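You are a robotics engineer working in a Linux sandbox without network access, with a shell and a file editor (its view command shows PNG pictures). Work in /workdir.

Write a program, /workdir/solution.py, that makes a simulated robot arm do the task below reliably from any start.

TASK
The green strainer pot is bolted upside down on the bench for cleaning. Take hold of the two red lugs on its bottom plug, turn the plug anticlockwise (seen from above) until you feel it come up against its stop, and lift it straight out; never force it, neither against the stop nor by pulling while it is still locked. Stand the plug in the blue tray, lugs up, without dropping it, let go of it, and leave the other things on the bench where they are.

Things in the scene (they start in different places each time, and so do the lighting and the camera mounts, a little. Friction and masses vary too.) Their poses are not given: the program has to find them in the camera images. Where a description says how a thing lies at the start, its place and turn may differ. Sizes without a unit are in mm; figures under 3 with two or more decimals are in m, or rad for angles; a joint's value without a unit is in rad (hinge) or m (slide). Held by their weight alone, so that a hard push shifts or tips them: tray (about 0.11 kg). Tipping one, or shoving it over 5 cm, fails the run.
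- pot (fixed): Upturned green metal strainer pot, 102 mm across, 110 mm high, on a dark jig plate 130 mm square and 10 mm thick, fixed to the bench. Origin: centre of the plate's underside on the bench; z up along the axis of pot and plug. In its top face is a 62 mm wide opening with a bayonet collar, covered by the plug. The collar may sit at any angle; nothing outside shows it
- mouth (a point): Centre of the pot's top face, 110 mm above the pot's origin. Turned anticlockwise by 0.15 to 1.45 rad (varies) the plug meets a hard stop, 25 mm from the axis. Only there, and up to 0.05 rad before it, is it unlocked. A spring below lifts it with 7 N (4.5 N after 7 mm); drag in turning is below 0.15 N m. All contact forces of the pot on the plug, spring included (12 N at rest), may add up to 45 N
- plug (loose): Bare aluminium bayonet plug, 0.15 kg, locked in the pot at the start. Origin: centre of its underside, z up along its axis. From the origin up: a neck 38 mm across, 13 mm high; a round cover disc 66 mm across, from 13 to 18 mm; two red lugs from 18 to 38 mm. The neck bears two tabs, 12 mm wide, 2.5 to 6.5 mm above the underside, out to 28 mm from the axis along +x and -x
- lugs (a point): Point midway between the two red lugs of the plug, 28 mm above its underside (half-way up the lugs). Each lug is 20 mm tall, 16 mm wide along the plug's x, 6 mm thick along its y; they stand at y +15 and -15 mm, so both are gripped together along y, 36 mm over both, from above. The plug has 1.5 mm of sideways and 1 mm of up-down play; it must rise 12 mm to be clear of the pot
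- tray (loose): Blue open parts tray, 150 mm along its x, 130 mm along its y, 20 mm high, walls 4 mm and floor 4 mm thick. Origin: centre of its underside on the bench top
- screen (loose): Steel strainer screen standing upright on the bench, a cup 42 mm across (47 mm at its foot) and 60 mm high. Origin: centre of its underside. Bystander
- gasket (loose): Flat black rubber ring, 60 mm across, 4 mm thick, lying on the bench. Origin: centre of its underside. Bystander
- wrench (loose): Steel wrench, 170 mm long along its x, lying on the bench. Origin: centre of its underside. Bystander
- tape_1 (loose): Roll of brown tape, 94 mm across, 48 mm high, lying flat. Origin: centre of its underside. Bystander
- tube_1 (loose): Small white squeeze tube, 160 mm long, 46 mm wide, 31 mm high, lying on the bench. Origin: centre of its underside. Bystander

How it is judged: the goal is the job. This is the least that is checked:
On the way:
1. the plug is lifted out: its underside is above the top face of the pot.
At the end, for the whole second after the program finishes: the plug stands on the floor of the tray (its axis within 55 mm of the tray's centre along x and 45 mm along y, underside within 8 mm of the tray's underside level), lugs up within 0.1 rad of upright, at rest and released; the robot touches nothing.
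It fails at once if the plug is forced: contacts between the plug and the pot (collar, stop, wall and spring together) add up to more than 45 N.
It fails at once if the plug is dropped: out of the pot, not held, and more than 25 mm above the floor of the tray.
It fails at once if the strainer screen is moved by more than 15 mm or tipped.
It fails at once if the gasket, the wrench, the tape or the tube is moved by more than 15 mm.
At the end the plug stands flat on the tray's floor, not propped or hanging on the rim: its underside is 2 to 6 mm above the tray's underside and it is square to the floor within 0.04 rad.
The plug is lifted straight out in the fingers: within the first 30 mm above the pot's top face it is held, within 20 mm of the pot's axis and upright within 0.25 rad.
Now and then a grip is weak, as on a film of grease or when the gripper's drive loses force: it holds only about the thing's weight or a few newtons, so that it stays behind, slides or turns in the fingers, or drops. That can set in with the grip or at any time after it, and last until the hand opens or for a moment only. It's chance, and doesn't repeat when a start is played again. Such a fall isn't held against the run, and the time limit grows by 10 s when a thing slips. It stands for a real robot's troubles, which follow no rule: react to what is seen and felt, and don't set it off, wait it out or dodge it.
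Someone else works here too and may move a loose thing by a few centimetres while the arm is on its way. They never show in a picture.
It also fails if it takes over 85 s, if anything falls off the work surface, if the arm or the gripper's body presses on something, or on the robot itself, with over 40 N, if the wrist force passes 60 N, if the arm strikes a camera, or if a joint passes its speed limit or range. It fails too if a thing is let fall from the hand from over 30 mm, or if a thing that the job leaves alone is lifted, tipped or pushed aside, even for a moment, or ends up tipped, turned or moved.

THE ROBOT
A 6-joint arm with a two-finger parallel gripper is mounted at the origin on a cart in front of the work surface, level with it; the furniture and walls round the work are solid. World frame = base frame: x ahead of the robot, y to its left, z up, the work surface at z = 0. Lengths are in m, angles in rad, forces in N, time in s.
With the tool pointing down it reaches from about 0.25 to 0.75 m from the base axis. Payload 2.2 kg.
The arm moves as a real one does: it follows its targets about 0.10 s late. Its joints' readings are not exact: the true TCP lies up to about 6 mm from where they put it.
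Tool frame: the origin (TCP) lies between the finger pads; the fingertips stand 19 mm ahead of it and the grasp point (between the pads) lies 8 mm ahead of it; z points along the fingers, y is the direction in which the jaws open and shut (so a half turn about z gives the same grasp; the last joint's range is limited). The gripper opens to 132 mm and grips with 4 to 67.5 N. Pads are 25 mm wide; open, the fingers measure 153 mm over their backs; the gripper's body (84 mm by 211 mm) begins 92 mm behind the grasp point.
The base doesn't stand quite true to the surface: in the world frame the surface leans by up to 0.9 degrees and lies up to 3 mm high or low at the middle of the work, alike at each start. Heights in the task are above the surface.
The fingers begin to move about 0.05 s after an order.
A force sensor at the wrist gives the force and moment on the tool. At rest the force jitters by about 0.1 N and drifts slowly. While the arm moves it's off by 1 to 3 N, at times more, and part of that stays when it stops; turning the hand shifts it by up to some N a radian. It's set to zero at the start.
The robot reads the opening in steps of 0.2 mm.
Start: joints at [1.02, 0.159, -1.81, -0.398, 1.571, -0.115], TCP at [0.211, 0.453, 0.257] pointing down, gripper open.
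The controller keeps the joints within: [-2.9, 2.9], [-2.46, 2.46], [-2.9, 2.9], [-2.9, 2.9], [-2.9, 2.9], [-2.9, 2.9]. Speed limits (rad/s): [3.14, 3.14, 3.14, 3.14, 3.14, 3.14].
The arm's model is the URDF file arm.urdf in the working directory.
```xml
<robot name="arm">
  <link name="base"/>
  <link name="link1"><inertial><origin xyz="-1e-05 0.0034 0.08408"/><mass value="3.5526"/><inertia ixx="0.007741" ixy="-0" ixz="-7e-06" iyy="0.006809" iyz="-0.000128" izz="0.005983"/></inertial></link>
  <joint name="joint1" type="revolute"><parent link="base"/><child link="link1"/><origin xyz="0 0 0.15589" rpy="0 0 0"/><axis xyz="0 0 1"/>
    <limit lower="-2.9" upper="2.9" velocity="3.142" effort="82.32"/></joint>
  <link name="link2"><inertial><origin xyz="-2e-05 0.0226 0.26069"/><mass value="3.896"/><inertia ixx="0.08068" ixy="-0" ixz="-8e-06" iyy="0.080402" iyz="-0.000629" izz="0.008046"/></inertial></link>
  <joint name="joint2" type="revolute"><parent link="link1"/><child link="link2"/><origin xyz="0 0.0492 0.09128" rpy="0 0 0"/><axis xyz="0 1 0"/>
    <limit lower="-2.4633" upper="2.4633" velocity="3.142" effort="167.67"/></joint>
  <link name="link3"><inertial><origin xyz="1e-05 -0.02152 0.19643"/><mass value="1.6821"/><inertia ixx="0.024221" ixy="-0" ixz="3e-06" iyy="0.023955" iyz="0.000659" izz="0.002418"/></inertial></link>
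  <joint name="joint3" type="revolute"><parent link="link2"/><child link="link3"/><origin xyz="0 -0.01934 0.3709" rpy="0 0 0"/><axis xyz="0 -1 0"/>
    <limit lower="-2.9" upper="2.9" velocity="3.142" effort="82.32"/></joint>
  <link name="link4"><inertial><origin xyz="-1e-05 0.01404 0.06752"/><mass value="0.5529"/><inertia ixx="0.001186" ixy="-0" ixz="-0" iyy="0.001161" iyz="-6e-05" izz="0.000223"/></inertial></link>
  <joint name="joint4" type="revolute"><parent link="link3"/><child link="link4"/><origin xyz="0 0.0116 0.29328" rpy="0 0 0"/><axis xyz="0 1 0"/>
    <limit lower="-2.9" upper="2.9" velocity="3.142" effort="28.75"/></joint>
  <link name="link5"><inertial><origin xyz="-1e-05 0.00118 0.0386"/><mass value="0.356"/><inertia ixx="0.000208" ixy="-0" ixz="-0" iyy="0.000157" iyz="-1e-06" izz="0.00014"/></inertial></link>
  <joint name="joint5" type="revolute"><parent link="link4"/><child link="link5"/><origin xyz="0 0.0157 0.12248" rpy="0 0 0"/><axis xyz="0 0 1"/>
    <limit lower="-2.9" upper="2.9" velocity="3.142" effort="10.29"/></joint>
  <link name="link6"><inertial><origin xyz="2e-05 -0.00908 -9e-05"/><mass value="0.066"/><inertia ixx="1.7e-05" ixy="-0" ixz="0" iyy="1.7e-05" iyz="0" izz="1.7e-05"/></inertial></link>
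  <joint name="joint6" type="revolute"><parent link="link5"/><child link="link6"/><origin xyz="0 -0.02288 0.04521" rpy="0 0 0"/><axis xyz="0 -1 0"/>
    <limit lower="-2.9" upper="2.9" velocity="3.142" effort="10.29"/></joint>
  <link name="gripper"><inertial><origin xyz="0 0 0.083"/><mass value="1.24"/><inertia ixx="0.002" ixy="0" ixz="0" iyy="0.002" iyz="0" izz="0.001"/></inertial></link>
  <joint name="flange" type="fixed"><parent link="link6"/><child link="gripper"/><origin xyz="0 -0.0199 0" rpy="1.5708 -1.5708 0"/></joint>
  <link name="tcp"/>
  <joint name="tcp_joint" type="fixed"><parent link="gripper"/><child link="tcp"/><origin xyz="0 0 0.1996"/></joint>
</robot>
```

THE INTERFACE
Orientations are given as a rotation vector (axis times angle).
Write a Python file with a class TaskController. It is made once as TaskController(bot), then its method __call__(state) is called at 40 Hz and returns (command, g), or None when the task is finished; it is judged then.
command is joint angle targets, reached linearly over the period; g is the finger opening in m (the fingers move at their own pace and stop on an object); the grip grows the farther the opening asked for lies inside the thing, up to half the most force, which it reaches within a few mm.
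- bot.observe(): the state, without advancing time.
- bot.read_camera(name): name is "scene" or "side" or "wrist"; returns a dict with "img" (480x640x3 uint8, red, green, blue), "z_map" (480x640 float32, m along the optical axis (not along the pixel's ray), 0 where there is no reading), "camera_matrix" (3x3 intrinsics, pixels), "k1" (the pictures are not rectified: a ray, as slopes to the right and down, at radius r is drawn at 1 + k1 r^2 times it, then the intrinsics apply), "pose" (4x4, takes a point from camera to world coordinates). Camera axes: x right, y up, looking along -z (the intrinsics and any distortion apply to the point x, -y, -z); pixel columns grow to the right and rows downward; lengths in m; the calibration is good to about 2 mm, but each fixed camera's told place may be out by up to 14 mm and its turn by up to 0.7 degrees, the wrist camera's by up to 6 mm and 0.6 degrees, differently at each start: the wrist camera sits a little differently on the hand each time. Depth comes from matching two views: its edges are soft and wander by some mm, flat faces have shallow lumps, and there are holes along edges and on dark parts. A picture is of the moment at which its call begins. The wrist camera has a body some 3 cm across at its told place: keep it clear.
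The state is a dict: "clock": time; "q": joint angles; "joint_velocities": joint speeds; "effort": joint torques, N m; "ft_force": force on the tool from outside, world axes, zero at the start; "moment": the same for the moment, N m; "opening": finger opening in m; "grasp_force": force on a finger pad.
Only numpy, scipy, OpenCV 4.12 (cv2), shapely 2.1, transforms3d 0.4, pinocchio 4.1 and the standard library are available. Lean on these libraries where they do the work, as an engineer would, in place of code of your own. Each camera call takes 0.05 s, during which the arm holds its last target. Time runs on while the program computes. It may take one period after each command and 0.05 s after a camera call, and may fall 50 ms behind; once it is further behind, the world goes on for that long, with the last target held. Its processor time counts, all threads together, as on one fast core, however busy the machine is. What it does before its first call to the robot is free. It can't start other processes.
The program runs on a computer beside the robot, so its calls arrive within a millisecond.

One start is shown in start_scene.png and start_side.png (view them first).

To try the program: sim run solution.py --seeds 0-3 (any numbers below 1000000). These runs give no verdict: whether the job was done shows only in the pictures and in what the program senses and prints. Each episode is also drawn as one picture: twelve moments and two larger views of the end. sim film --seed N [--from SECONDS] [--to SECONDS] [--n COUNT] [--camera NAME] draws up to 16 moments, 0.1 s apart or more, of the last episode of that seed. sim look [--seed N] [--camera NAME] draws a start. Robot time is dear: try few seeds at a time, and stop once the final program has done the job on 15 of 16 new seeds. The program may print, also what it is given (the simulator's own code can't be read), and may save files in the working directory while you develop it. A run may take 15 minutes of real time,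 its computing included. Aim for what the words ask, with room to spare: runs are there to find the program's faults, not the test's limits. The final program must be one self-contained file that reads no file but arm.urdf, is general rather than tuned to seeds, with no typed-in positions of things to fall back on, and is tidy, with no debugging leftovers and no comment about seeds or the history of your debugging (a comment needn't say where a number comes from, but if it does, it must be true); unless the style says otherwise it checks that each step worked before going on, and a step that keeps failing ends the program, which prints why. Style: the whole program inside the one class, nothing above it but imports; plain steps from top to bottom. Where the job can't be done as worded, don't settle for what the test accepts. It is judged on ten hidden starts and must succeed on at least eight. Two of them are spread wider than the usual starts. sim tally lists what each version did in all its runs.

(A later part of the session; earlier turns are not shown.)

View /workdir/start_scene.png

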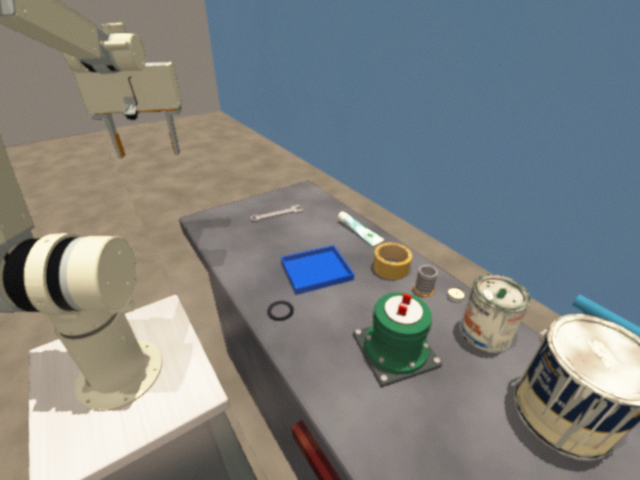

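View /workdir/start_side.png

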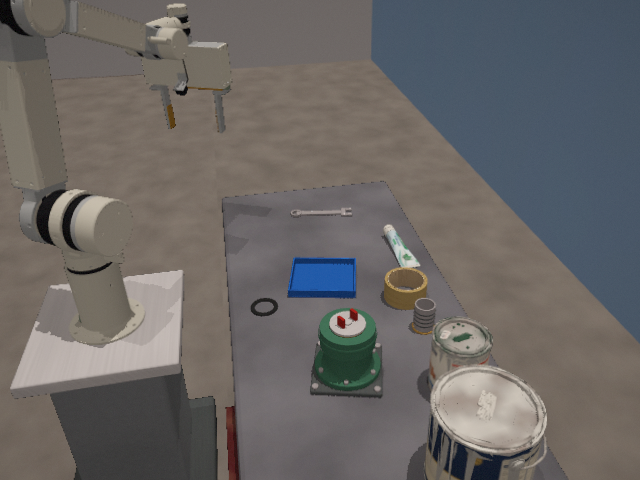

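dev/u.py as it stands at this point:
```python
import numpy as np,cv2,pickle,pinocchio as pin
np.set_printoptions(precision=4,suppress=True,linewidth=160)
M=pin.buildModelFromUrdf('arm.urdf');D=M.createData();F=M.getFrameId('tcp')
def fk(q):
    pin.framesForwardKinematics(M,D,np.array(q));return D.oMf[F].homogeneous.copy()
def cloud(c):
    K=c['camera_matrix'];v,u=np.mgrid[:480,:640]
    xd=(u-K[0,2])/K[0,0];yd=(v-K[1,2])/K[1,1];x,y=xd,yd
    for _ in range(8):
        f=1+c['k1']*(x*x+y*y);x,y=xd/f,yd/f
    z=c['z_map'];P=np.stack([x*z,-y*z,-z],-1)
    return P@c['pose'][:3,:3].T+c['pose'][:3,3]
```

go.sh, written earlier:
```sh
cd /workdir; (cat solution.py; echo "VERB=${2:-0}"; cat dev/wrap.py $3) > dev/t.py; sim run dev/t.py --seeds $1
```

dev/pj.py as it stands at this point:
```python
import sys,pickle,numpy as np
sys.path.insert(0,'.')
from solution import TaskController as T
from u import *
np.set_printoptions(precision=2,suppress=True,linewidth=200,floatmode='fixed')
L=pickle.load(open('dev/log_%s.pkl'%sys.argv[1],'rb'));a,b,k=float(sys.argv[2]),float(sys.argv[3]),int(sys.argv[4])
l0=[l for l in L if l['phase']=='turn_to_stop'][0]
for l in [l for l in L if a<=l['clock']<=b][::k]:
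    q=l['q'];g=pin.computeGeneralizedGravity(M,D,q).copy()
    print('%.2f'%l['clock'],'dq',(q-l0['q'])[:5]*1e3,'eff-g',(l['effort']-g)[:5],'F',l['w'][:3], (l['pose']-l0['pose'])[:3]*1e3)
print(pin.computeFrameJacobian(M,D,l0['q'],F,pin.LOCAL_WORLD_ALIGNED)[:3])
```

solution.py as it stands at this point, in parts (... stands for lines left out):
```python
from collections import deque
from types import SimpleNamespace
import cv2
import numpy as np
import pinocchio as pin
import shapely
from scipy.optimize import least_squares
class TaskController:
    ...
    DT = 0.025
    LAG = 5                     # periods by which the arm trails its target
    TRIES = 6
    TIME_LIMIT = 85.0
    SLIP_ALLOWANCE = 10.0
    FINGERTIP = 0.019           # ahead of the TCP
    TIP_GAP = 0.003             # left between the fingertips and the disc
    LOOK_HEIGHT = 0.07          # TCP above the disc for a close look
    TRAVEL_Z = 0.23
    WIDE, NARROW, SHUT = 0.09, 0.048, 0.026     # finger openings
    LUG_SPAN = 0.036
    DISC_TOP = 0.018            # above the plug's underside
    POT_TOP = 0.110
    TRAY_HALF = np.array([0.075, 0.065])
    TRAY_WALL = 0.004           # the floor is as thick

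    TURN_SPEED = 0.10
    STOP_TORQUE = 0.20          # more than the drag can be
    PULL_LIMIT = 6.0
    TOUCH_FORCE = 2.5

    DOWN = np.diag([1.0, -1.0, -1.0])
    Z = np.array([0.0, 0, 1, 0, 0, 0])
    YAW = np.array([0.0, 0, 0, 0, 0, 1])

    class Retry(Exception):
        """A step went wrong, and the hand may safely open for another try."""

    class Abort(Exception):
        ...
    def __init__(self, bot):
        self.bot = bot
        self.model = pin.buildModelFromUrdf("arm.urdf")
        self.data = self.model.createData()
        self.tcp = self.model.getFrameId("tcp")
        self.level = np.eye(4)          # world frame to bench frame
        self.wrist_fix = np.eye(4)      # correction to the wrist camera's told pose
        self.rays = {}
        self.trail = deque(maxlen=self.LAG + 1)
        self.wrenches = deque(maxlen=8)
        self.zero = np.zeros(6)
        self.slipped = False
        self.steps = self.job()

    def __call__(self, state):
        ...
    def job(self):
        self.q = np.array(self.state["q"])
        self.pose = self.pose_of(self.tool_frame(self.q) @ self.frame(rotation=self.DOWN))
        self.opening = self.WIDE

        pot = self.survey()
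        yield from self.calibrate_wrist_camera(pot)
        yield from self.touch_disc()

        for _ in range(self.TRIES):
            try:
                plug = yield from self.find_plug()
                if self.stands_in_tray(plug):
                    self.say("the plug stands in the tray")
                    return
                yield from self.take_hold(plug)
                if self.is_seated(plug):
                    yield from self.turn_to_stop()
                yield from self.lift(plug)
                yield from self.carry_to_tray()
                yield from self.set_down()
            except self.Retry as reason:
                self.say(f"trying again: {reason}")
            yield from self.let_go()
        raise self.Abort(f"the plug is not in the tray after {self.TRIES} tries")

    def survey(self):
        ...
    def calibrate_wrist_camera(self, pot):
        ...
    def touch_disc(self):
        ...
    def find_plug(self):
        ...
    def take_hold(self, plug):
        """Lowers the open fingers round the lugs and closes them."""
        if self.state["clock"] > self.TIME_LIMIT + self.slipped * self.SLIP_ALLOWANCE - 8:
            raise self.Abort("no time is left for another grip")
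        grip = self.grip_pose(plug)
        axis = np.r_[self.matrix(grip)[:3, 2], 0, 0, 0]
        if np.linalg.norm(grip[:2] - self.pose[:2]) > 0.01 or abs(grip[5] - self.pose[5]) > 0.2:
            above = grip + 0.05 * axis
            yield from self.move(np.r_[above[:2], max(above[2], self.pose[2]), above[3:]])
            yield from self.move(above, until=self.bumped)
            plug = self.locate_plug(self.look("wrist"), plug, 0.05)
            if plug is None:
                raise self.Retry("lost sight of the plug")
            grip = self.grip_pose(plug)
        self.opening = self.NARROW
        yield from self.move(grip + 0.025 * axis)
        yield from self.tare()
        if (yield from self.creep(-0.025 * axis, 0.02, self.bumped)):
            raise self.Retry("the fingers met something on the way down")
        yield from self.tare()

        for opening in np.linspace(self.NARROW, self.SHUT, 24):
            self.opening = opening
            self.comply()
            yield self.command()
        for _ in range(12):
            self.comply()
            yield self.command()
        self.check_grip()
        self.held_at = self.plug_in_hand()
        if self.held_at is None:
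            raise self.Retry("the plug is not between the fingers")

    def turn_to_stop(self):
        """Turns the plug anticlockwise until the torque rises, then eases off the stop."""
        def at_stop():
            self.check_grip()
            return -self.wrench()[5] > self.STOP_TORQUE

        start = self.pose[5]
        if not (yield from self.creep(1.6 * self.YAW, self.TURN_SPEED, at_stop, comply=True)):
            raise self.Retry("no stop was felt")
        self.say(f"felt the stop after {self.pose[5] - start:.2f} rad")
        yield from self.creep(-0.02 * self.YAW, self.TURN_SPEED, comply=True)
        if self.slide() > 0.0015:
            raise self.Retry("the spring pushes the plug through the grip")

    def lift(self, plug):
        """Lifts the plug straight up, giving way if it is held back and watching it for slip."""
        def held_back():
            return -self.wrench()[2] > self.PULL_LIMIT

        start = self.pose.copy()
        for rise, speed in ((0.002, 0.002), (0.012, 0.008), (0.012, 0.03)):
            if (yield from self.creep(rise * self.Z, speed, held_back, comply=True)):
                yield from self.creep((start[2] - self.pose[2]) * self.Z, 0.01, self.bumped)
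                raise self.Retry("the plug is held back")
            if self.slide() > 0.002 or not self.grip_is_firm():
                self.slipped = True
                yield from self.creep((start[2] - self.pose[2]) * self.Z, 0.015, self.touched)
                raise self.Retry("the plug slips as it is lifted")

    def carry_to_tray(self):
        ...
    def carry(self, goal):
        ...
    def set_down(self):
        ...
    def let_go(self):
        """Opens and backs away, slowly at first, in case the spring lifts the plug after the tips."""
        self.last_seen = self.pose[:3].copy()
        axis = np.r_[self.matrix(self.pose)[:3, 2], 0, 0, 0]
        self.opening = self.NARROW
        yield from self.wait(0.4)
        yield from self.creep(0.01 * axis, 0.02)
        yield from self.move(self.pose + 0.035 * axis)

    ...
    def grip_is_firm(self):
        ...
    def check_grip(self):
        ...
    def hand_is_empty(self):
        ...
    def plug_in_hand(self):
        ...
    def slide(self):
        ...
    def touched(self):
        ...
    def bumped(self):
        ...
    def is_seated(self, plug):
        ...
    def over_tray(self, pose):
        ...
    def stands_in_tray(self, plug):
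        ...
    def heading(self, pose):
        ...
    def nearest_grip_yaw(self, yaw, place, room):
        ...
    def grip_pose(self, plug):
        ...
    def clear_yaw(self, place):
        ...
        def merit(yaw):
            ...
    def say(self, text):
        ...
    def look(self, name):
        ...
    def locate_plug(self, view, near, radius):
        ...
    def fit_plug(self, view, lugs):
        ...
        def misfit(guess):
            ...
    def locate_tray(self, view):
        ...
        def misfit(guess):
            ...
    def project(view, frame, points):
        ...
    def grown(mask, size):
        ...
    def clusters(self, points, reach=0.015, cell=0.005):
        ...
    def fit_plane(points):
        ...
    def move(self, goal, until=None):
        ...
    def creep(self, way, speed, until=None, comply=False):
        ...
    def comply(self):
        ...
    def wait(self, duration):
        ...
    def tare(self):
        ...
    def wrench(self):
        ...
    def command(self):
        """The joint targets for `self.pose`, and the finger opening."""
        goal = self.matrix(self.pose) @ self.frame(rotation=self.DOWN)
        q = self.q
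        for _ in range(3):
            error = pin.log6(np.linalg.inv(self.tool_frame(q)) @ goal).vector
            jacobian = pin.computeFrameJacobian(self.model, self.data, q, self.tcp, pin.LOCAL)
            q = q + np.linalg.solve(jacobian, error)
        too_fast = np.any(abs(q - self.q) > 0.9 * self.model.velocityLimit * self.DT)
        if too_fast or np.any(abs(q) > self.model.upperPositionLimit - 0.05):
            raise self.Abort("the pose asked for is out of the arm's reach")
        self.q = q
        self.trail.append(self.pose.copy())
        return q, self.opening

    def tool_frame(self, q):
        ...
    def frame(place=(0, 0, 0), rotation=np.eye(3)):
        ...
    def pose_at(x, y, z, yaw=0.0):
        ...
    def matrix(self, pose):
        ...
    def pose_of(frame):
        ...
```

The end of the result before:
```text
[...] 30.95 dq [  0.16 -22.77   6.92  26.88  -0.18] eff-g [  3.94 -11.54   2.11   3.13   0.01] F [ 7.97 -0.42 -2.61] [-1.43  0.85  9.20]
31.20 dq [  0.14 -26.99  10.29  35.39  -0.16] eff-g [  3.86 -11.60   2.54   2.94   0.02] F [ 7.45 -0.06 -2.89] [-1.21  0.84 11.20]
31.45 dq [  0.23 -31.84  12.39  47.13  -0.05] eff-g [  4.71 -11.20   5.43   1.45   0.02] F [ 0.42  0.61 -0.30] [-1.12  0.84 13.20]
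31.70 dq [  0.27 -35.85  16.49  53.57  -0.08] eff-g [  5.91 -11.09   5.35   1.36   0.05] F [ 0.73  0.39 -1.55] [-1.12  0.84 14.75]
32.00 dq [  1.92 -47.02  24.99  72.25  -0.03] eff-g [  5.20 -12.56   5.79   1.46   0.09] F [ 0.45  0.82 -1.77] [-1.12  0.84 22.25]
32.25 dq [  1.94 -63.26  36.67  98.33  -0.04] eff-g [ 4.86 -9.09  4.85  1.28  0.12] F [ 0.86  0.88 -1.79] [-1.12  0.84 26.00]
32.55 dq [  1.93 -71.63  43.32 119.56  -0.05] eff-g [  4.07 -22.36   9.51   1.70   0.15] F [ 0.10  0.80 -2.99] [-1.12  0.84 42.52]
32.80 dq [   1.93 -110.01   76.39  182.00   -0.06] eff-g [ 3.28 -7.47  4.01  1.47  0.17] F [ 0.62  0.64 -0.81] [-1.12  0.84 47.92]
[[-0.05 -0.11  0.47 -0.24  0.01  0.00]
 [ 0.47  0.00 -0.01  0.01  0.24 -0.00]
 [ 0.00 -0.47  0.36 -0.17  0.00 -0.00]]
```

```bash
cd /workdir; python3 - <<'E'
s=open('solution.py').read()
s=s.replace('''        self.slipped = False
''','''        self.slipped = False
        self.relaxed = False
        self.droop = np.zeros(6)
''',1)
s=s.replace('''        return q, self.opening
''','''        load = self.state["effort"] - pin.computeGeneralizedGravity(self.model, self.data, q)
        droop = self.relaxed * self.DROOP * load / self.model.effortLimit
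        self.droop += 0.15 * (droop - self.droop)
        return q - self.droop, self.opening
''')
s=s.replace('''    TOUCH_FORCE = 2.5
''','''    TOUCH_FORCE = 2.5
    DROOP = np.array([0.1, 0.1, 0.1, 0.1, 0.1, 0])
''')
s=s.replace('''            raise self.Retry("the fingers met something on the way down")
''','''            raise self.Retry("the fingers met something on the way down")
        self.relaxed = True
''')
s=s.replace('''        start = self.pose.copy()
        for rise''','''        self.relaxed = False
        start = self.pose.copy()
        for rise''')
s=s.replace('''        self.last_seen = self.pose[:3].copy()
''','''        self.relaxed = False
        self.last_seen = self.pose[:3].copy()
''')
s=s.replace('''        for opening in np.linspace(self.NARROW, self.SHUT, 24):
            self.opening = opening
            self.comply()
            yield self.command()
        for _ in range(12):
            self.comply()
            yield self.command()
''','''        for opening in np.linspace(self.NARROW, self.SHUT, 24):
            self.opening = opening
            yield self.command()
        yield from self.wait(0.3)
''')
s=s.replace("at_stop, comply=True","at_stop").replace("self.TURN_SPEED, comply=True","self.TURN_SPEED")
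open('solution.py','w').write(s)
s=open('dev/wrap.py').read()
s=s.replace("phase=ph,","phase=ph,qd=s.q.copy(),qc=s.q-s.droop,")
open('dev/wrap.py','w').write(s)
E
cat > dev/pj.py <<'E'
import sys,pickle,numpy as np
from u import *
np.set_printoptions(precision=1,suppress=True,linewidth=220,floatmode='fixed')
L=pickle.load(open('dev/log_%s.pkl'%sys.argv[1],'rb'));a,b,k=float(sys.argv[2]),float(sys.argv[3]),int(sys.argv[4])
l0=[l for l in L if l['phase']=='turn_to_stop'][0]
for i in [i for i,l in enumerate(L) if a<=l['clock']<=b][::k]:
    l=L[i];q=l['q'];g=pin.computeGeneralizedGravity(M,D,q).copy()
    print('%.2f'%l['clock'],l['phase'][:4],'err',(L[i-5]['qc']-q)[:5]*1e3,'eff%',((l['effort']-g)/M.effortLimit)[:5]*100,'F',l['w'][:3],'%.2f'%l['w'][5],'cmd',(l['pose']-l0['pose'])[:3]*1e3,'meas',(l['meas']-l0['pose'])[:3]*1e3,'%.3f'%(l['pose']-l0['pose'])[5])
E
bash dev/go.sh 0; python3 dev/pj.py 46868 12.8 27 16;  python3 dev/pj.py 46868 27 32.5 3
```

```text
seed 0: ran (41.9 s, 0.05 s of it while the program computed)
  peaks (forces smoothed over 0.04 s; joint_speed as a share of its limit): {'wrist_N': 5.97, 'joint_speed': 0.67}
  printed:
    28.6 s: felt the stop after 1.36 rad
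        final off [ 0.2353  0.6796 22.2786] tilt [ 0.0006 -0.0025] seat [0.4687 0.0525 0.1117] tray [ 0.5144 -0.1664]
    40.5 s: the plug stands in the tray
    log 46868 | touch xy 2.5 z -2.6..5.3 Mz 0.04 | take_ xy 1.7 z -1.3..1.3 Mz 0.04 | turn_ xy 4.8 z -0.4..5.6 Mz 0.22 | lift xy 3.4 z -2.7..5.4 Mz 0.03 | set_d xy 1.2 z -1.8..4.2 Mz 0.02
seed 0 drawn, picture: /workdir/pics/film_5_0.png
1 run
12.80 take err [ 0.2 -0.6  0.4  0.9  0.1] eff% [-6.0  6.7 -6.4 -5.6 -5.3] F [-0.3  0.6  0.3] 0.01 cmd [0.0 0.0 9.0] meas [ 0.0 -0.1 11.2] -0.002
13.20 take err [ 0.5 -0.6  0.4  1.0  0.1] eff% [-4.9  6.7 -6.3 -5.6 -5.0] F [-0.2  0.3  0.6] -0.00 cmd [0.0 0.0 1.0] meas [ 0.0 -0.2  3.2] -0.002
13.60 take err [ 2.1 -2.7  2.6  2.2  1.9] eff% [-0.8  1.1 -1.1 -1.4  2.3] F [-0.1 -0.1 -0.0] -0.00 cmd [0.0 0.0 0.0] meas [-0.2 -0.3 -0.3] -0.002
14.00 take err [ 0.8 -1.0  0.8  0.7  0.3] eff% [ 0.4 -0.2  0.0 -0.4  0.1] F [ 0.2  0.1 -0.0] 0.01 cmd [0.0 0.0 0.0] meas [-0.2 -0.3 -0.3] -0.002
14.40 take err [ 0.1 -0.2  0.1  0.1 -0.0] eff% [ 0.6 -0.4  0.1 -0.2 -0.1] F [ 1.4  0.4 -0.4] 0.02 cmd [0.0 0.0 0.0] meas [-0.1 -0.3 -0.3] -0.002
14.85 turn err [-0.0  0.0  0.0  0.0  0.0] eff% [ 0.6 -0.4  0.2 -0.2  0.1] F [ 0.1 -0.2  0.6] -0.04 cmd [0.0 0.0 0.0] meas [-0.2 -0.3 -0.3] 0.030
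15.25 turn err [-0.0  0.0  0.0  0.0  0.0] eff% [ 0.6 -0.4  0.2 -0.2 -0.0] F [0.3 0.1 0.9] -0.03 cmd [0.0 0.0 0.0] meas [-0.2 -0.3 -0.3] 0.070
15.65 turn err [-0.0 -0.0  0.0  0.0  0.0] eff% [ 0.6 -0.4  0.2 -0.2  0.1] F [ 0.8 -0.6  0.5] -0.04 cmd [0.0 0.0 0.0] meas [-0.2 -0.3 -0.3] 0.110
16.05 turn err [ 0.0  0.0 -0.0 -0.0  0.0] eff% [ 0.6 -0.4  0.2 -0.2  0.1] F [ 0.2 -0.3  0.7] -0.03 cmd [0.0 0.0 0.0] meas [-0.2 -0.3 -0.3] 0.150
16.45 turn err [-0.0  0.0 -0.0 -0.0 -0.0] eff% [ 0.6 -0.4  0.2 -0.2  0.1] F [ 0.0 -0.2  0.6] -0.02 cmd [0.0 0.0 0.0] meas [-0.2 -0.3 -0.3] 0.190
16.85 turn err [-0.0  0.0  0.0  0.0  0.0] eff% [ 0.6 -0.4  0.2 -0.2  0.1] F [0.4 0.0 0.9] -0.03 cmd [0.0 0.0 0.0] meas [-0.2 -0.3 -0.3] 0.230
17.25 turn err [ 0.0  0.0 -0.0 -0.0  0.0] eff% [ 0.6 -0.4  0.2 -0.2  0.1] F [-0.1 -0.0  0.8] -0.03 cmd [0.0 0.0 0.0] meas [-0.2 -0.3 -0.3] 0.270
17.65 turn err [-0.0  0.0 -0.0 -0.0  0.0] eff% [ 0.6 -0.4  0.2 -0.2  0.0] F [0.3 0.1 0.2] -0.03 cmd [0.0 0.0 0.0] meas [-0.2 -0.3 -0.3] 0.310
18.05 turn err [-0.0  0.0 -0.0  0.0 -0.0] eff% [ 0.6 -0.4  0.2 -0.2  0.1] F [0.4 0.0 1.0] -0.04 cmd [0.0 0.0 0.0] meas [-0.2 -0.3 -0.3] 0.350
18.45 turn err [ 0.0 -0.0  0.0  0.0  0.0] eff% [ 0.6 -0.4  0.2 -0.2  0.1] F [ 0.1 -0.1  0.8] -0.03 cmd [0.0 0.0 0.0] meas [-0.2 -0.3 -0.3] 0.390
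18.85 turn err [-0.0 -0.0  0.0  0.0  0.0] eff% [ 0.6 -0.4  0.2 -0.2  0.1] F [0.3 0.3 0.6] -0.03 cmd [0.0 0.0 0.0] meas [-0.2 -0.3 -0.3] 0.430
19.25 turn err [ 0.0 -0.0  0.0 -0.0  0.0] eff% [ 0.6 -0.4  0.2 -0.2  0.1] F [-0.0  0.3  0.8] -0.04 cmd [0.0 0.0 0.0] meas [-0.2 -0.3 -0.3] 0.470
19.65 turn err [-0.0 -0.0 -0.0 -0.0  0.0] eff% [ 0.6 -0.4  0.2 -0.2  0.1] F [0.5 0.5 0.9] -0.03 cmd [0.0 0.0 0.0] meas [-0.2 -0.3 -0.3] 0.510
20.05 turn err [ 0.0  0.0 -0.0 -0.0  0.0] eff% [ 0.6 -0.4  0.2 -0.2  0.1] F [0.2 0.0 0.4] -0.03 cmd [0.0 0.0 0.0] meas [-0.2 -0.3 -0.3] 0.550
20.45 turn err [0.0 0.0 0.0 0.0 0.0] eff% [ 0.6 -0.4  0.2 -0.2  0.0] F [0.4 0.3 0.7] -0.03 cmd [0.0 0.0 0.0] meas [-0.2 -0.3 -0.3] 0.590
20.85 turn err [ 0.0 -0.0  0.0  0.0 -0.0] eff% [ 0.6 -0.4  0.2 -0.2  0.1] F [ 0.4 -0.0  1.2] -0.03 cmd [0.0 0.0 0.0] meas [-0.2 -0.3 -0.3] 0.630
21.25 turn err [-0.0  0.0  0.0  0.0  0.0] eff% [ 0.6 -0.4  0.2 -0.2  0.1] F [0.8 0.2 0.8] -0.03 cmd [0.0 0.0 0.0] meas [-0.2 -0.3 -0.3] 0.670
21.65 turn err [-0.0  0.0  0.0 -0.0 -0.0] eff% [ 0.6 -0.4  0.2 -0.2  0.0] F [0.5 0.9 0.6] -0.04 cmd [0.0 0.0 0.0] meas [-0.2 -0.3 -0.3] 0.710
22.05 turn err [ 0.0 -0.0 -0.0  0.0  0.0] eff% [ 0.6 -0.4  0.2 -0.2  0.0] F [0.3 0.3 1.0] -0.03 cmd [0.0 0.0 0.0] meas [-0.2 -0.3 -0.3] 0.750
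22.45 turn err [ 0.0 -0.0 -0.0 -0.0  0.0] eff% [ 0.6 -0.4  0.2 -0.2  0.1] F [0.5 0.6 0.9] -0.02 cmd [0.0 0.0 0.0] meas [-0.2 -0.3 -0.3] 0.790
22.85 turn err [ 0.0 -0.0 -0.0  0.0  0.0] eff% [ 0.6 -0.4  0.2 -0.2  0.1] F [0.8 0.7 0.7] -0.03 cmd [0.0 0.0 0.0] meas [-0.2 -0.3 -0.3] 0.830
23.25 turn err [-0.0 -0.0  0.0 -0.0  0.0] eff% [ 0.6 -0.4  0.2 -0.2  0.1] F [0.3 0.4 1.0] -0.04 cmd [0.0 0.0 0.0] meas [-0.2 -0.3 -0.3] 0.870
23.65 turn err [-0.0 -0.0 -0.0  0.0 -0.0] eff% [ 0.6 -0.4  0.2 -0.2  0.1] F [ 0.1 -0.0  0.7] -0.03 cmd [0.0 0.0 0.0] meas [-0.2 -0.3 -0.3] 0.910
24.05 turn err [-0.0  0.0  0.0  0.0 -0.0] eff% [ 0.6 -0.4  0.2 -0.2  0.1] F [0.3 0.7 0.6] -0.02 cmd [0.0 0.0 0.0] meas [-0.2 -0.3 -0.3] 0.950
24.45 turn err [ 0.0  0.0 -0.0  0.0 -0.0] eff% [ 0.5 -0.4  0.2 -0.2  0.1] F [0.1 0.1 1.1] -0.04 cmd [0.0 0.0 0.0] meas [-0.1 -0.3 -0.3] 0.990
24.85 turn err [-0.0  0.0 -0.0  0.0 -0.0] eff% [ 0.6 -0.4  0.2 -0.2  0.1] F [0.3 0.3 1.0] -0.03 cmd [0.0 0.0 0.0] meas [-0.1 -0.3 -0.3] 1.030
25.25 turn err [ 0.0 -0.0  0.0 -0.0  0.0] eff% [ 0.6 -0.4  0.2 -0.2  0.1] F [ 0.7 -0.3  1.4] -0.03 cmd [0.0 0.0 0.0] meas [-0.2 -0.3 -0.3] 1.070
25.65 turn err [-0.0  0.0 -0.0  0.0  0.0] eff% [ 0.6 -0.4  0.2 -0.2  0.0] F [0.3 0.3 1.7] -0.02 cmd [0.0 0.0 0.0] meas [-0.1 -0.3 -0.3] 1.110
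26.05 turn err [ 0.0  0.0 -0.0  0.0  0.0] eff% [ 0.6 -0.4  0.2 -0.2  0.1] F [0.1 0.1 2.5] -0.02 cmd [0.0 0.0 0.0] meas [-0.1 -0.3 -0.3] 1.150
26.45 turn err [ 0.0  0.0 -0.0  0.0 -0.0] eff% [ 0.6 -0.4  0.1 -0.2  0.1] F [ 0.1 -0.0  3.1] -0.02 cmd [0.0 0.0 0.0] meas [-0.1 -0.3 -0.2] 1.190
26.85 turn err [ 0.0  0.0 -0.0  0.0 -0.0] eff% [ 0.6 -0.3  0.1 -0.1  0.1] F [-0.6  0.3  4.2] -0.01 cmd [0.0 0.0 0.0] meas [-0.1 -0.3 -0.2] 1.230
27.00 turn err [-0.0  0.0 -0.0  0.0  0.0] eff% [ 0.6 -0.3  0.1 -0.1  0.2] F [-0.3  0.4  4.8] -0.01 cmd [0.0 0.0 0.0] meas [-0.1 -0.3 -0.2] 1.245
27.07 turn err [ 0.0  0.0 -0.0  0.0 -0.0] eff% [ 0.6 -0.3  0.1 -0.1  0.1] F [0.4 0.3 4.6] -0.02 cmd [0.0 0.0 0.0] meas [-0.1 -0.3 -0.2] 1.252
27.15 turn err [ 0.0  0.0 -0.0  0.0 -0.0] eff% [ 0.6 -0.3  0.1 -0.1  0.1] F [0.4 0.1 4.9] -0.02 cmd [0.0 0.0 0.0] meas [-0.1 -0.3 -0.2] 1.260
27.23 turn err [-0.0  0.0 -0.0  0.0 -0.0] eff% [ 0.6 -0.3  0.1 -0.1  0.1] F [0.1 0.6 4.9] -0.02 cmd [0.0 0.0 0.0] meas [-0.0 -0.3 -0.2] 1.267
27.30 turn err [ 0.0  0.0 -0.0  0.0  0.0] eff% [ 0.6 -0.3  0.1 -0.1  0.1] F [0.6 0.3 4.4] -0.02 cmd [0.0 0.0 0.0] meas [-0.1 -0.3 -0.2] 1.275
27.38 turn err [ 0.0  0.0 -0.0  0.0 -0.0] eff% [ 0.6 -0.3  0.1 -0.1  0.1] F [0.3 0.5 4.8] -0.01 cmd [0.0 0.0 0.0] meas [-0.1 -0.3 -0.2] 1.282
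27.45 turn err [-0.0  0.0 -0.0  0.0 -0.0] eff% [ 0.6 -0.3  0.1 -0.1  0.1] F [0.3 0.4 5.3] -0.00 cmd [0.0 0.0 0.0] meas [-0.0 -0.3 -0.2] 1.290
27.52 turn err [ 0.0  0.0 -0.0  0.0 -0.0] eff% [ 0.6 -0.3  0.1 -0.1  0.1] F [0.5 0.7 5.1] -0.00 cmd [0.0 0.0 0.0] meas [-0.1 -0.3 -0.2] 1.297
27.60 turn err [-0.0  0.0 -0.0  0.0 -0.0] eff% [ 0.6 -0.3  0.1 -0.1  0.1] F [0.1 0.5 5.2] -0.01 cmd [0.0 0.0 0.0] meas [-0.0 -0.3 -0.2] 1.305
27.68 turn err [-0.0  0.0  0.0  0.0 -0.0] eff% [ 0.6 -0.3  0.1 -0.1  0.1] F [-0.0  0.7  4.7] -0.01 cmd [0.0 0.0 0.0] meas [-0.1 -0.3 -0.2] 1.312
27.75 turn err [-0.0 -0.0 -0.0  0.0 -0.0] eff% [ 0.6 -0.3  0.1 -0.1  0.1] F [0.0 0.3 5.2] -0.01 cmd [0.0 0.0 0.0] meas [-0.1 -0.3 -0.2] 1.320
27.82 turn err [ 0.0  0.0 -0.0  0.0 -0.0] eff% [ 0.6 -0.3  0.1 -0.1  0.1] F [0.0 0.4 5.1] -0.01 cmd [0.0 0.0 0.0] meas [-0.1 -0.3 -0.2] 1.327
27.90 turn err [ 0.0  0.0 -0.0  0.0 -0.0] eff% [ 0.6 -0.3  0.1 -0.1  0.1] F [0.3 0.2 5.0] -0.01 cmd [0.0 0.0 0.0] meas [-0.0 -0.3 -0.2] 1.335
27.98 turn err [ 0.0  0.0 -0.0  0.0 -0.0] eff% [ 0.6 -0.3  0.1 -0.1  0.1] F [-0.1  0.4  4.8] -0.01 cmd [0.0 0.0 0.0] meas [-0.0 -0.3 -0.2] 1.342
28.05 turn err [ 0.0 -0.0 -0.0  0.0 -0.0] eff% [ 0.6 -0.3  0.1 -0.1  0.1] F [0.1 0.4 5.4] -0.02 cmd [0.0 0.0 0.0] meas [-0.1 -0.3 -0.2] 1.350
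28.12 turn err [ 0.0  0.0 -0.0  0.0  0.1] eff% [ 0.6 -0.3  0.1 -0.1  0.2] F [ 0.9 -0.1  4.8] -0.07 cmd [0.0 0.0 0.0] meas [-0.0 -0.3 -0.2] 1.357
28.20 turn err [ 0.1 -0.0 -0.0  0.0  0.5] eff% [ 0.6 -0.3  0.0 -0.1  1.6] F [ 0.9 -2.2  4.4] -0.12 cmd [0.0 0.0 0.0] meas [-0.0 -0.4 -0.2] 1.365
28.27 turn err [ 0.1 -0.0 -0.1  0.1  1.0] eff% [ 0.6 -0.3  0.0 -0.1  2.9] F [ 1.6 -2.8  4.3] -0.16 cmd [0.0 0.0 0.0] meas [-0.0 -0.6 -0.1] 1.372
28.35 turn err [ 0.1 -0.0 -0.1  0.1  0.9] eff% [ 0.7 -0.3  0.0 -0.0  3.0] F [ 3.4 -2.8  3.8] -0.22 cmd [0.0 0.0 0.0] meas [ 0.0 -0.7 -0.1] 1.362
28.43 turn err [ 0.1 -0.0 -0.1  0.1  0.2] eff% [ 0.7 -0.3 -0.0 -0.0  1.6] F [ 3.7 -2.3  4.1] -0.19 cmd [0.0 0.0 0.0] meas [ 0.0 -0.7 -0.1] 1.362
28.50 turn err [ 0.0  0.0 -0.1  0.1 -0.3] eff% [ 0.7 -0.3 -0.0  0.0  1.0] F [ 3.5 -2.3  4.1] -0.10 cmd [0.0 0.0 0.0] meas [ 0.0 -0.7 -0.1] 1.362
28.57 turn err [ 0.0  0.0 -0.1  0.1 -0.1] eff% [ 0.7 -0.3 -0.1  0.0  1.5] F [ 4.0 -1.9  4.6] -0.07 cmd [0.0 0.0 0.0] meas [ 0.0 -0.7 -0.1] 1.360
28.65 turn err [-0.0 -0.0 -0.0  0.0  0.1] eff% [ 0.7 -0.3 -0.1  0.0  2.1] F [ 3.4 -1.8  4.8] -0.04 cmd [0.0 0.0 0.0] meas [ 0.0 -0.7 -0.1] 1.352
28.73 turn err [-0.1  0.0 -0.0 -0.0 -0.1] eff% [ 0.7 -0.3 -0.1  0.0  1.8] F [ 1.8 -0.2  5.3] 0.00 cmd [0.0 0.0 0.0] meas [ 0.0 -0.6 -0.1] 1.345
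28.80 turn err [-0.1 -0.0  0.0 -0.0 -0.3] eff% [ 0.6 -0.3 -0.0 -0.0  1.2] F [1.5 0.5 5.2] 0.01 cmd [0.0 0.0 0.0] meas [-0.0 -0.6 -0.2] 1.342
28.88 turn err [-0.1 -0.0  0.1 -0.1 -0.4] eff% [ 0.6 -0.3 -0.0 -0.0  1.2] F [0.8 0.7 4.8] 0.01 cmd [0.0 0.0 0.0] meas [-0.0 -0.6 -0.2] 1.342
29.00 lift err [-0.1 -0.0  0.0 -0.1 -0.2] eff% [ 0.7 -0.5  0.1  0.1  1.8] F [1.3 0.9 5.1] 0.02 cmd [0.0 0.0 0.1] meas [-0.0 -0.6 -0.2] 1.342
29.07 lift err [ 0.0 -0.2  0.1  0.1  0.1] eff% [ 1.1 -1.2  0.3  0.7  3.2] F [1.2 0.7 5.0] 0.01 cmd [0.0 0.0 0.3] meas [-0.0 -0.6 -0.2] 1.342
29.15 lift err [ 0.2 -0.6  0.3  0.7  0.6] eff% [ 1.3 -2.1  0.7  1.8  5.0] F [1.1 0.8 5.0] 0.03 cmd [0.0 0.0 0.4] meas [-0.0 -0.6 -0.1] 1.342
29.23 lift err [ 0.3 -1.1  0.5  1.3  0.9] eff% [ 1.4 -2.7  1.0  2.6  6.0] F [0.7 0.6 4.9] 0.02 cmd [0.0 0.0 0.6] meas [-0.0 -0.6 -0.2] 1.342
29.30 lift err [ 0.4 -1.5  0.7  1.9  1.0] eff% [ 1.4 -3.3  1.4  3.5  6.3] F [1.1 0.9 4.8] 0.02 cmd [0.0 0.0 0.7] meas [-0.0 -0.6 -0.2] 1.342
29.38 lift err [ 0.5 -1.9  0.9  2.5  1.1] eff% [ 1.5 -4.1  1.8  4.6  6.9] F [0.9 0.4 5.0] 0.02 cmd [0.0 0.0 0.9] meas [-0.0 -0.6 -0.2] 1.342
29.45 lift err [ 0.5 -2.3  1.1  3.0  1.1] eff% [ 1.7 -5.4  2.5  6.5  7.7] F [0.7 0.1 5.1] 0.01 cmd [0.0 0.0 1.0] meas [-0.0 -0.6 -0.2] 1.342
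29.52 lift err [ 0.6 -2.6  1.4  3.6  1.1] eff% [ 1.8 -6.4  3.0  7.9  8.4] F [ 1.0 -0.0  4.9] 0.01 cmd [0.0 0.0 1.2] meas [-0.0 -0.6 -0.2] 1.342
29.60 lift err [ 0.6 -2.3  1.6  3.7  1.1] eff% [ 2.0 -5.3  3.9  8.9  9.2] F [ 1.4 -0.6  4.4] -0.00 cmd [0.0 0.0 1.3] meas [-0.1 -0.6  0.1] 1.342
29.68 lift err [ 0.5 -1.4  1.5  2.8  0.6] eff% [ 2.3 -5.1  3.8  8.7  8.3] F [ 0.9 -0.2  4.4] 0.00 cmd [0.0 0.0 1.5] meas [-0.2 -0.4  0.5] 1.342
29.75 lift err [ 0.5 -0.8  1.0  1.5  0.6] eff% [ 2.5 -5.1  3.7  8.1  9.0] F [0.8 0.2 4.6] -0.00 cmd [0.0 0.0 1.6] meas [-0.2 -0.4  0.9] 1.342
29.82 lift err [ 0.5 -0.5  0.7  0.8  0.6] eff% [ 2.7 -5.2  3.9  8.0  9.6] F [0.6 0.1 4.6] 0.01 cmd [0.0 0.0 1.8] meas [-0.2 -0.4  1.2] 1.342
29.90 lift err [ 0.5 -0.3  0.6  0.5  0.6] eff% [ 2.9 -5.3  4.0  7.9  9.4] F [ 0.5 -0.2  4.0] -0.01 cmd [0.0 0.0 1.9] meas [-0.2 -0.4  1.4] 1.342
29.98 lift err [ 0.5 -0.2  0.5  0.2  0.5] eff% [ 3.2 -5.3  4.1  7.8 10.4] F [ 0.4 -0.1  4.2] 0.00 cmd [0.0 0.0 2.0] meas [-0.2 -0.4  1.6] 1.342
30.05 lift err [ 0.5 -0.2  0.4  0.2  0.5] eff% [ 3.4 -5.2  4.2  7.6 11.0] F [ 0.3 -0.3  4.1] -0.01 cmd [0.0 0.0 2.0] meas [-0.2 -0.4  1.8] 1.342
30.18 lift err [ 0.6 -0.1  0.3 -0.1  0.2] eff% [ 3.8 -5.7  4.5  7.7 10.3] F [ 0.4 -0.7  4.1] -0.02 cmd [0.0 0.0 2.6] meas [-0.1 -0.3  1.8] 1.342
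30.25 lift err [ 0.5  0.0  0.1 -0.5  0.2] eff% [ 4.0 -5.9  4.5  7.8 10.5] F [ 0.3 -0.7  3.7] -0.01 cmd [0.0 0.0 3.2] meas [-0.1 -0.3  2.1] 1.342
30.32 lift err [ 0.5 -0.0  0.1 -0.5  0.2] eff% [ 4.2 -5.7  4.5  7.5 10.8] F [ 0.2 -0.8  3.6] -0.01 cmd [0.0 0.0 3.8] meas [-0.1 -0.3  2.7] 1.342
30.40 lift err [ 0.5  0.1  0.1 -0.5  0.1] eff% [ 4.4 -5.6  4.6  7.4 10.1] F [ 0.6 -0.8  3.4] -0.01 cmd [0.0 0.0 4.4] meas [-0.1 -0.3  3.3] 1.342
30.48 lift err [ 0.5  0.2  0.0 -0.5 -0.3] eff% [ 4.6 -5.7  4.6  7.3  9.0] F [ 0.2 -0.5  3.1] -0.01 cmd [0.0 0.0 5.0] meas [-0.1 -0.1  4.0] 1.342
30.55 lift err [ 0.5  0.2  0.0 -0.5 -0.3] eff% [ 4.8 -5.8  4.7  7.3  8.6] F [ 0.4 -1.0  3.0] -0.00 cmd [0.0 0.0 5.6] meas [-0.1 -0.1  4.6] 1.342
30.62 lift err [ 0.5  0.1  0.0 -0.5 -0.3] eff% [ 5.0 -5.8  4.8  7.2  8.3] F [ 0.2 -0.7  2.6] -0.01 cmd [0.0 0.0 6.2] meas [-0.1 -0.1  5.2] 1.342
30.70 lift err [ 0.4  0.1  0.0 -0.6 -0.3] eff% [ 5.2 -5.9  4.8  7.1  7.8] F [ 0.4 -0.2  2.6] -0.00 cmd [0.0 0.0 6.8] meas [-0.1 -0.1  5.7] 1.342
30.77 lift err [ 0.4 -0.0  0.2 -0.8 -0.7] eff% [ 5.3 -6.3  5.4  6.1  5.9] F [ 0.5  1.2 -0.3] -0.00 cmd [0.0 0.0 7.4] meas [-0.3 -0.0  6.2] 1.342
30.85 lift err [ 0.4 -0.5  0.5 -0.8 -0.6] eff% [ 5.5 -7.3  5.7  6.8  5.7] F [ 3.3 -0.5 -2.1] -0.01 cmd [ 0.0 -0.0  8.0] meas [-0.4 -0.1  6.5] 1.342
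30.93 lift err [ 0.4 -0.6  0.4 -0.8 -0.6] eff% [ 5.6 -7.2  5.8  6.4  5.0] F [ 2.6 -0.7 -1.8] -0.01 cmd [ 0.0 -0.0  8.6] meas [-0.4 -0.0  7.1] 1.342
31.00 lift err [ 0.4 -0.4  0.4 -0.8 -0.6] eff% [ 5.8 -7.1  5.9  6.1  4.3] F [ 2.1 -0.3 -1.8] -0.01 cmd [ 0.0 -0.0  9.2] meas [-0.4 -0.0  7.7] 1.342
31.07 lift err [ 0.4 -0.2  0.4 -0.9 -0.7] eff% [ 5.9 -7.1  6.1  5.8  3.6] F [ 1.7 -0.3 -1.9] -0.01 cmd [ 0.0 -0.0  9.8] meas [-0.4 -0.0  8.4] 1.342
31.15 lift err [ 0.3 -0.1  0.4 -1.0 -0.7] eff% [ 6.0 -7.1  6.3  5.6  2.8] F [ 1.6  0.1 -1.7] -0.01 cmd [ 0.0 -0.0 10.4] meas [-0.4  0.0  9.1] 1.342
31.23 lift err [ 0.3  0.1  0.3 -1.0 -0.7] eff% [ 6.1 -7.1  6.5  5.3  2.0] F [ 1.7  0.4 -1.7] -0.00 cmd [ 0.0 -0.0 11.0] meas [-0.3  0.0  9.7] 1.342
31.30 lift err [ 0.3  0.1  0.3 -1.0 -0.7] eff% [ 6.2 -7.1  6.7  5.1  1.2] F [ 1.1  0.7 -1.8] 0.00 cmd [ 0.0 -0.0 11.6] meas [-0.3  0.0 10.4] 1.342
31.38 lift err [ 0.2  0.2  0.3 -1.0 -0.8] eff% [ 6.3 -7.1  6.9  4.8  0.3] F [ 0.7  0.5 -2.0] 0.00 cmd [ 0.0 -0.0 12.2] meas [-0.3  0.1 11.0] 1.342
31.45 lift err [ 0.2  0.2  0.3 -1.0 -0.8] eff% [ 6.4 -7.2  7.0  4.6 -0.5] F [ 0.5  0.6 -1.4] 0.00 cmd [ 0.0 -0.0 12.8] meas [-0.3  0.1 11.6] 1.342
31.52 lift err [ 0.2  0.2  0.2 -0.8 -0.8] eff% [ 6.5 -7.2  7.0  4.7 -1.5] F [ 0.5  0.7 -1.7] -0.00 cmd [ 0.0 -0.0 13.4] meas [-0.2  0.1 12.3] 1.342
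31.60 lift err [ 0.2  0.2  0.1 -0.7 -0.8] eff% [ 6.6 -7.1  6.9  4.7 -2.3] F [ 0.5  0.4 -1.6] 0.00 cmd [ 0.0 -0.0 14.0] meas [-0.1  0.1 13.0] 1.342
31.68 lift err [ 0.2  0.2  0.0 -0.5 -0.8] eff% [ 6.6 -6.8  6.8  4.5 -3.2] F [ 0.6  0.8 -1.6] 0.01 cmd [ 0.0 -0.0 14.0] meas [-0.1  0.1 13.6] 1.342
31.75 lift err [ 0.2  0.1  0.0  0.1 -0.8] eff% [ 6.7 -6.6  6.6  4.6 -4.1] F [ 0.4  1.1 -1.5] 0.01 cmd [ 0.0 -0.0 14.8] meas [ 0.0  0.1 14.0] 1.342
31.88 lift err [ 0.2  0.4 -0.1 -1.2 -0.7] eff% [ 6.8 -9.2  8.3  5.4 -5.5] F [ 0.3  0.8 -2.2] -0.01 cmd [ 0.0 -0.0 17.0] meas [-0.2  0.1 14.0] 1.342
31.95 lift err [ 0.1  0.2 -0.0 -2.1 -0.8] eff% [ 6.7 -8.6  8.0  4.7 -6.4] F [-0.2  0.8 -2.3] 0.01 cmd [ 0.0 -0.0 19.3] meas [-0.5  0.1 15.2] 1.342
32.02 lift err [ 0.1  0.4 -0.4 -1.5 -0.8] eff% [ 6.7 -7.6  7.2  5.0 -6.9] F [ 0.2  1.1 -1.3] -0.00 cmd [ 0.0 -0.0 21.5] meas [-0.1  0.1 17.8] 1.342
32.10 lift err [ 0.0  0.8 -0.8 -1.3 -0.3] eff% [ 6.6 -7.3  7.0  5.1 -6.0] F [ 0.4  0.8 -1.7] -0.00 cmd [ 0.0 -0.0 23.8] meas [ 0.1  0.1 20.5] 1.342
32.17 lift err [-0.0  1.0 -0.8 -1.3 -0.3] eff% [ 6.6 -7.4  7.1  5.0 -6.3] F [ 0.2  0.8 -1.0] 0.00 cmd [ 0.0 -0.0 26.0] meas [ 0.1  0.1 22.8] 1.342
32.25 lift err [-0.1  1.0 -0.6 -1.2 -0.3] eff% [ 6.5 -6.3  6.6  4.2 -6.5] F [ 0.8  0.8 -2.2] -0.00 cmd [ 0.0 -0.0 26.0] meas [ 0.1  0.1 25.0] 1.342
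32.33 carr err [-0.1  0.5 -0.2  0.9 -0.3] eff% [ 6.4 -5.6  6.0  4.7 -6.9] F [ 0.5  0.5 -1.6] 0.00 cmd [ 0.0 -0.0 26.0] meas [ 0.4  0.1 26.5] 1.342
32.45 carr err [-0.1  0.8 -0.4 -0.2 -0.1] eff% [ 6.4 -6.0  6.2  4.7 -5.9] F [ 0.5  0.9 -1.9] 0.00 cmd [ 0.0 -0.0 27.5] meas [ 0.2  0.1 26.5] 1.342
```

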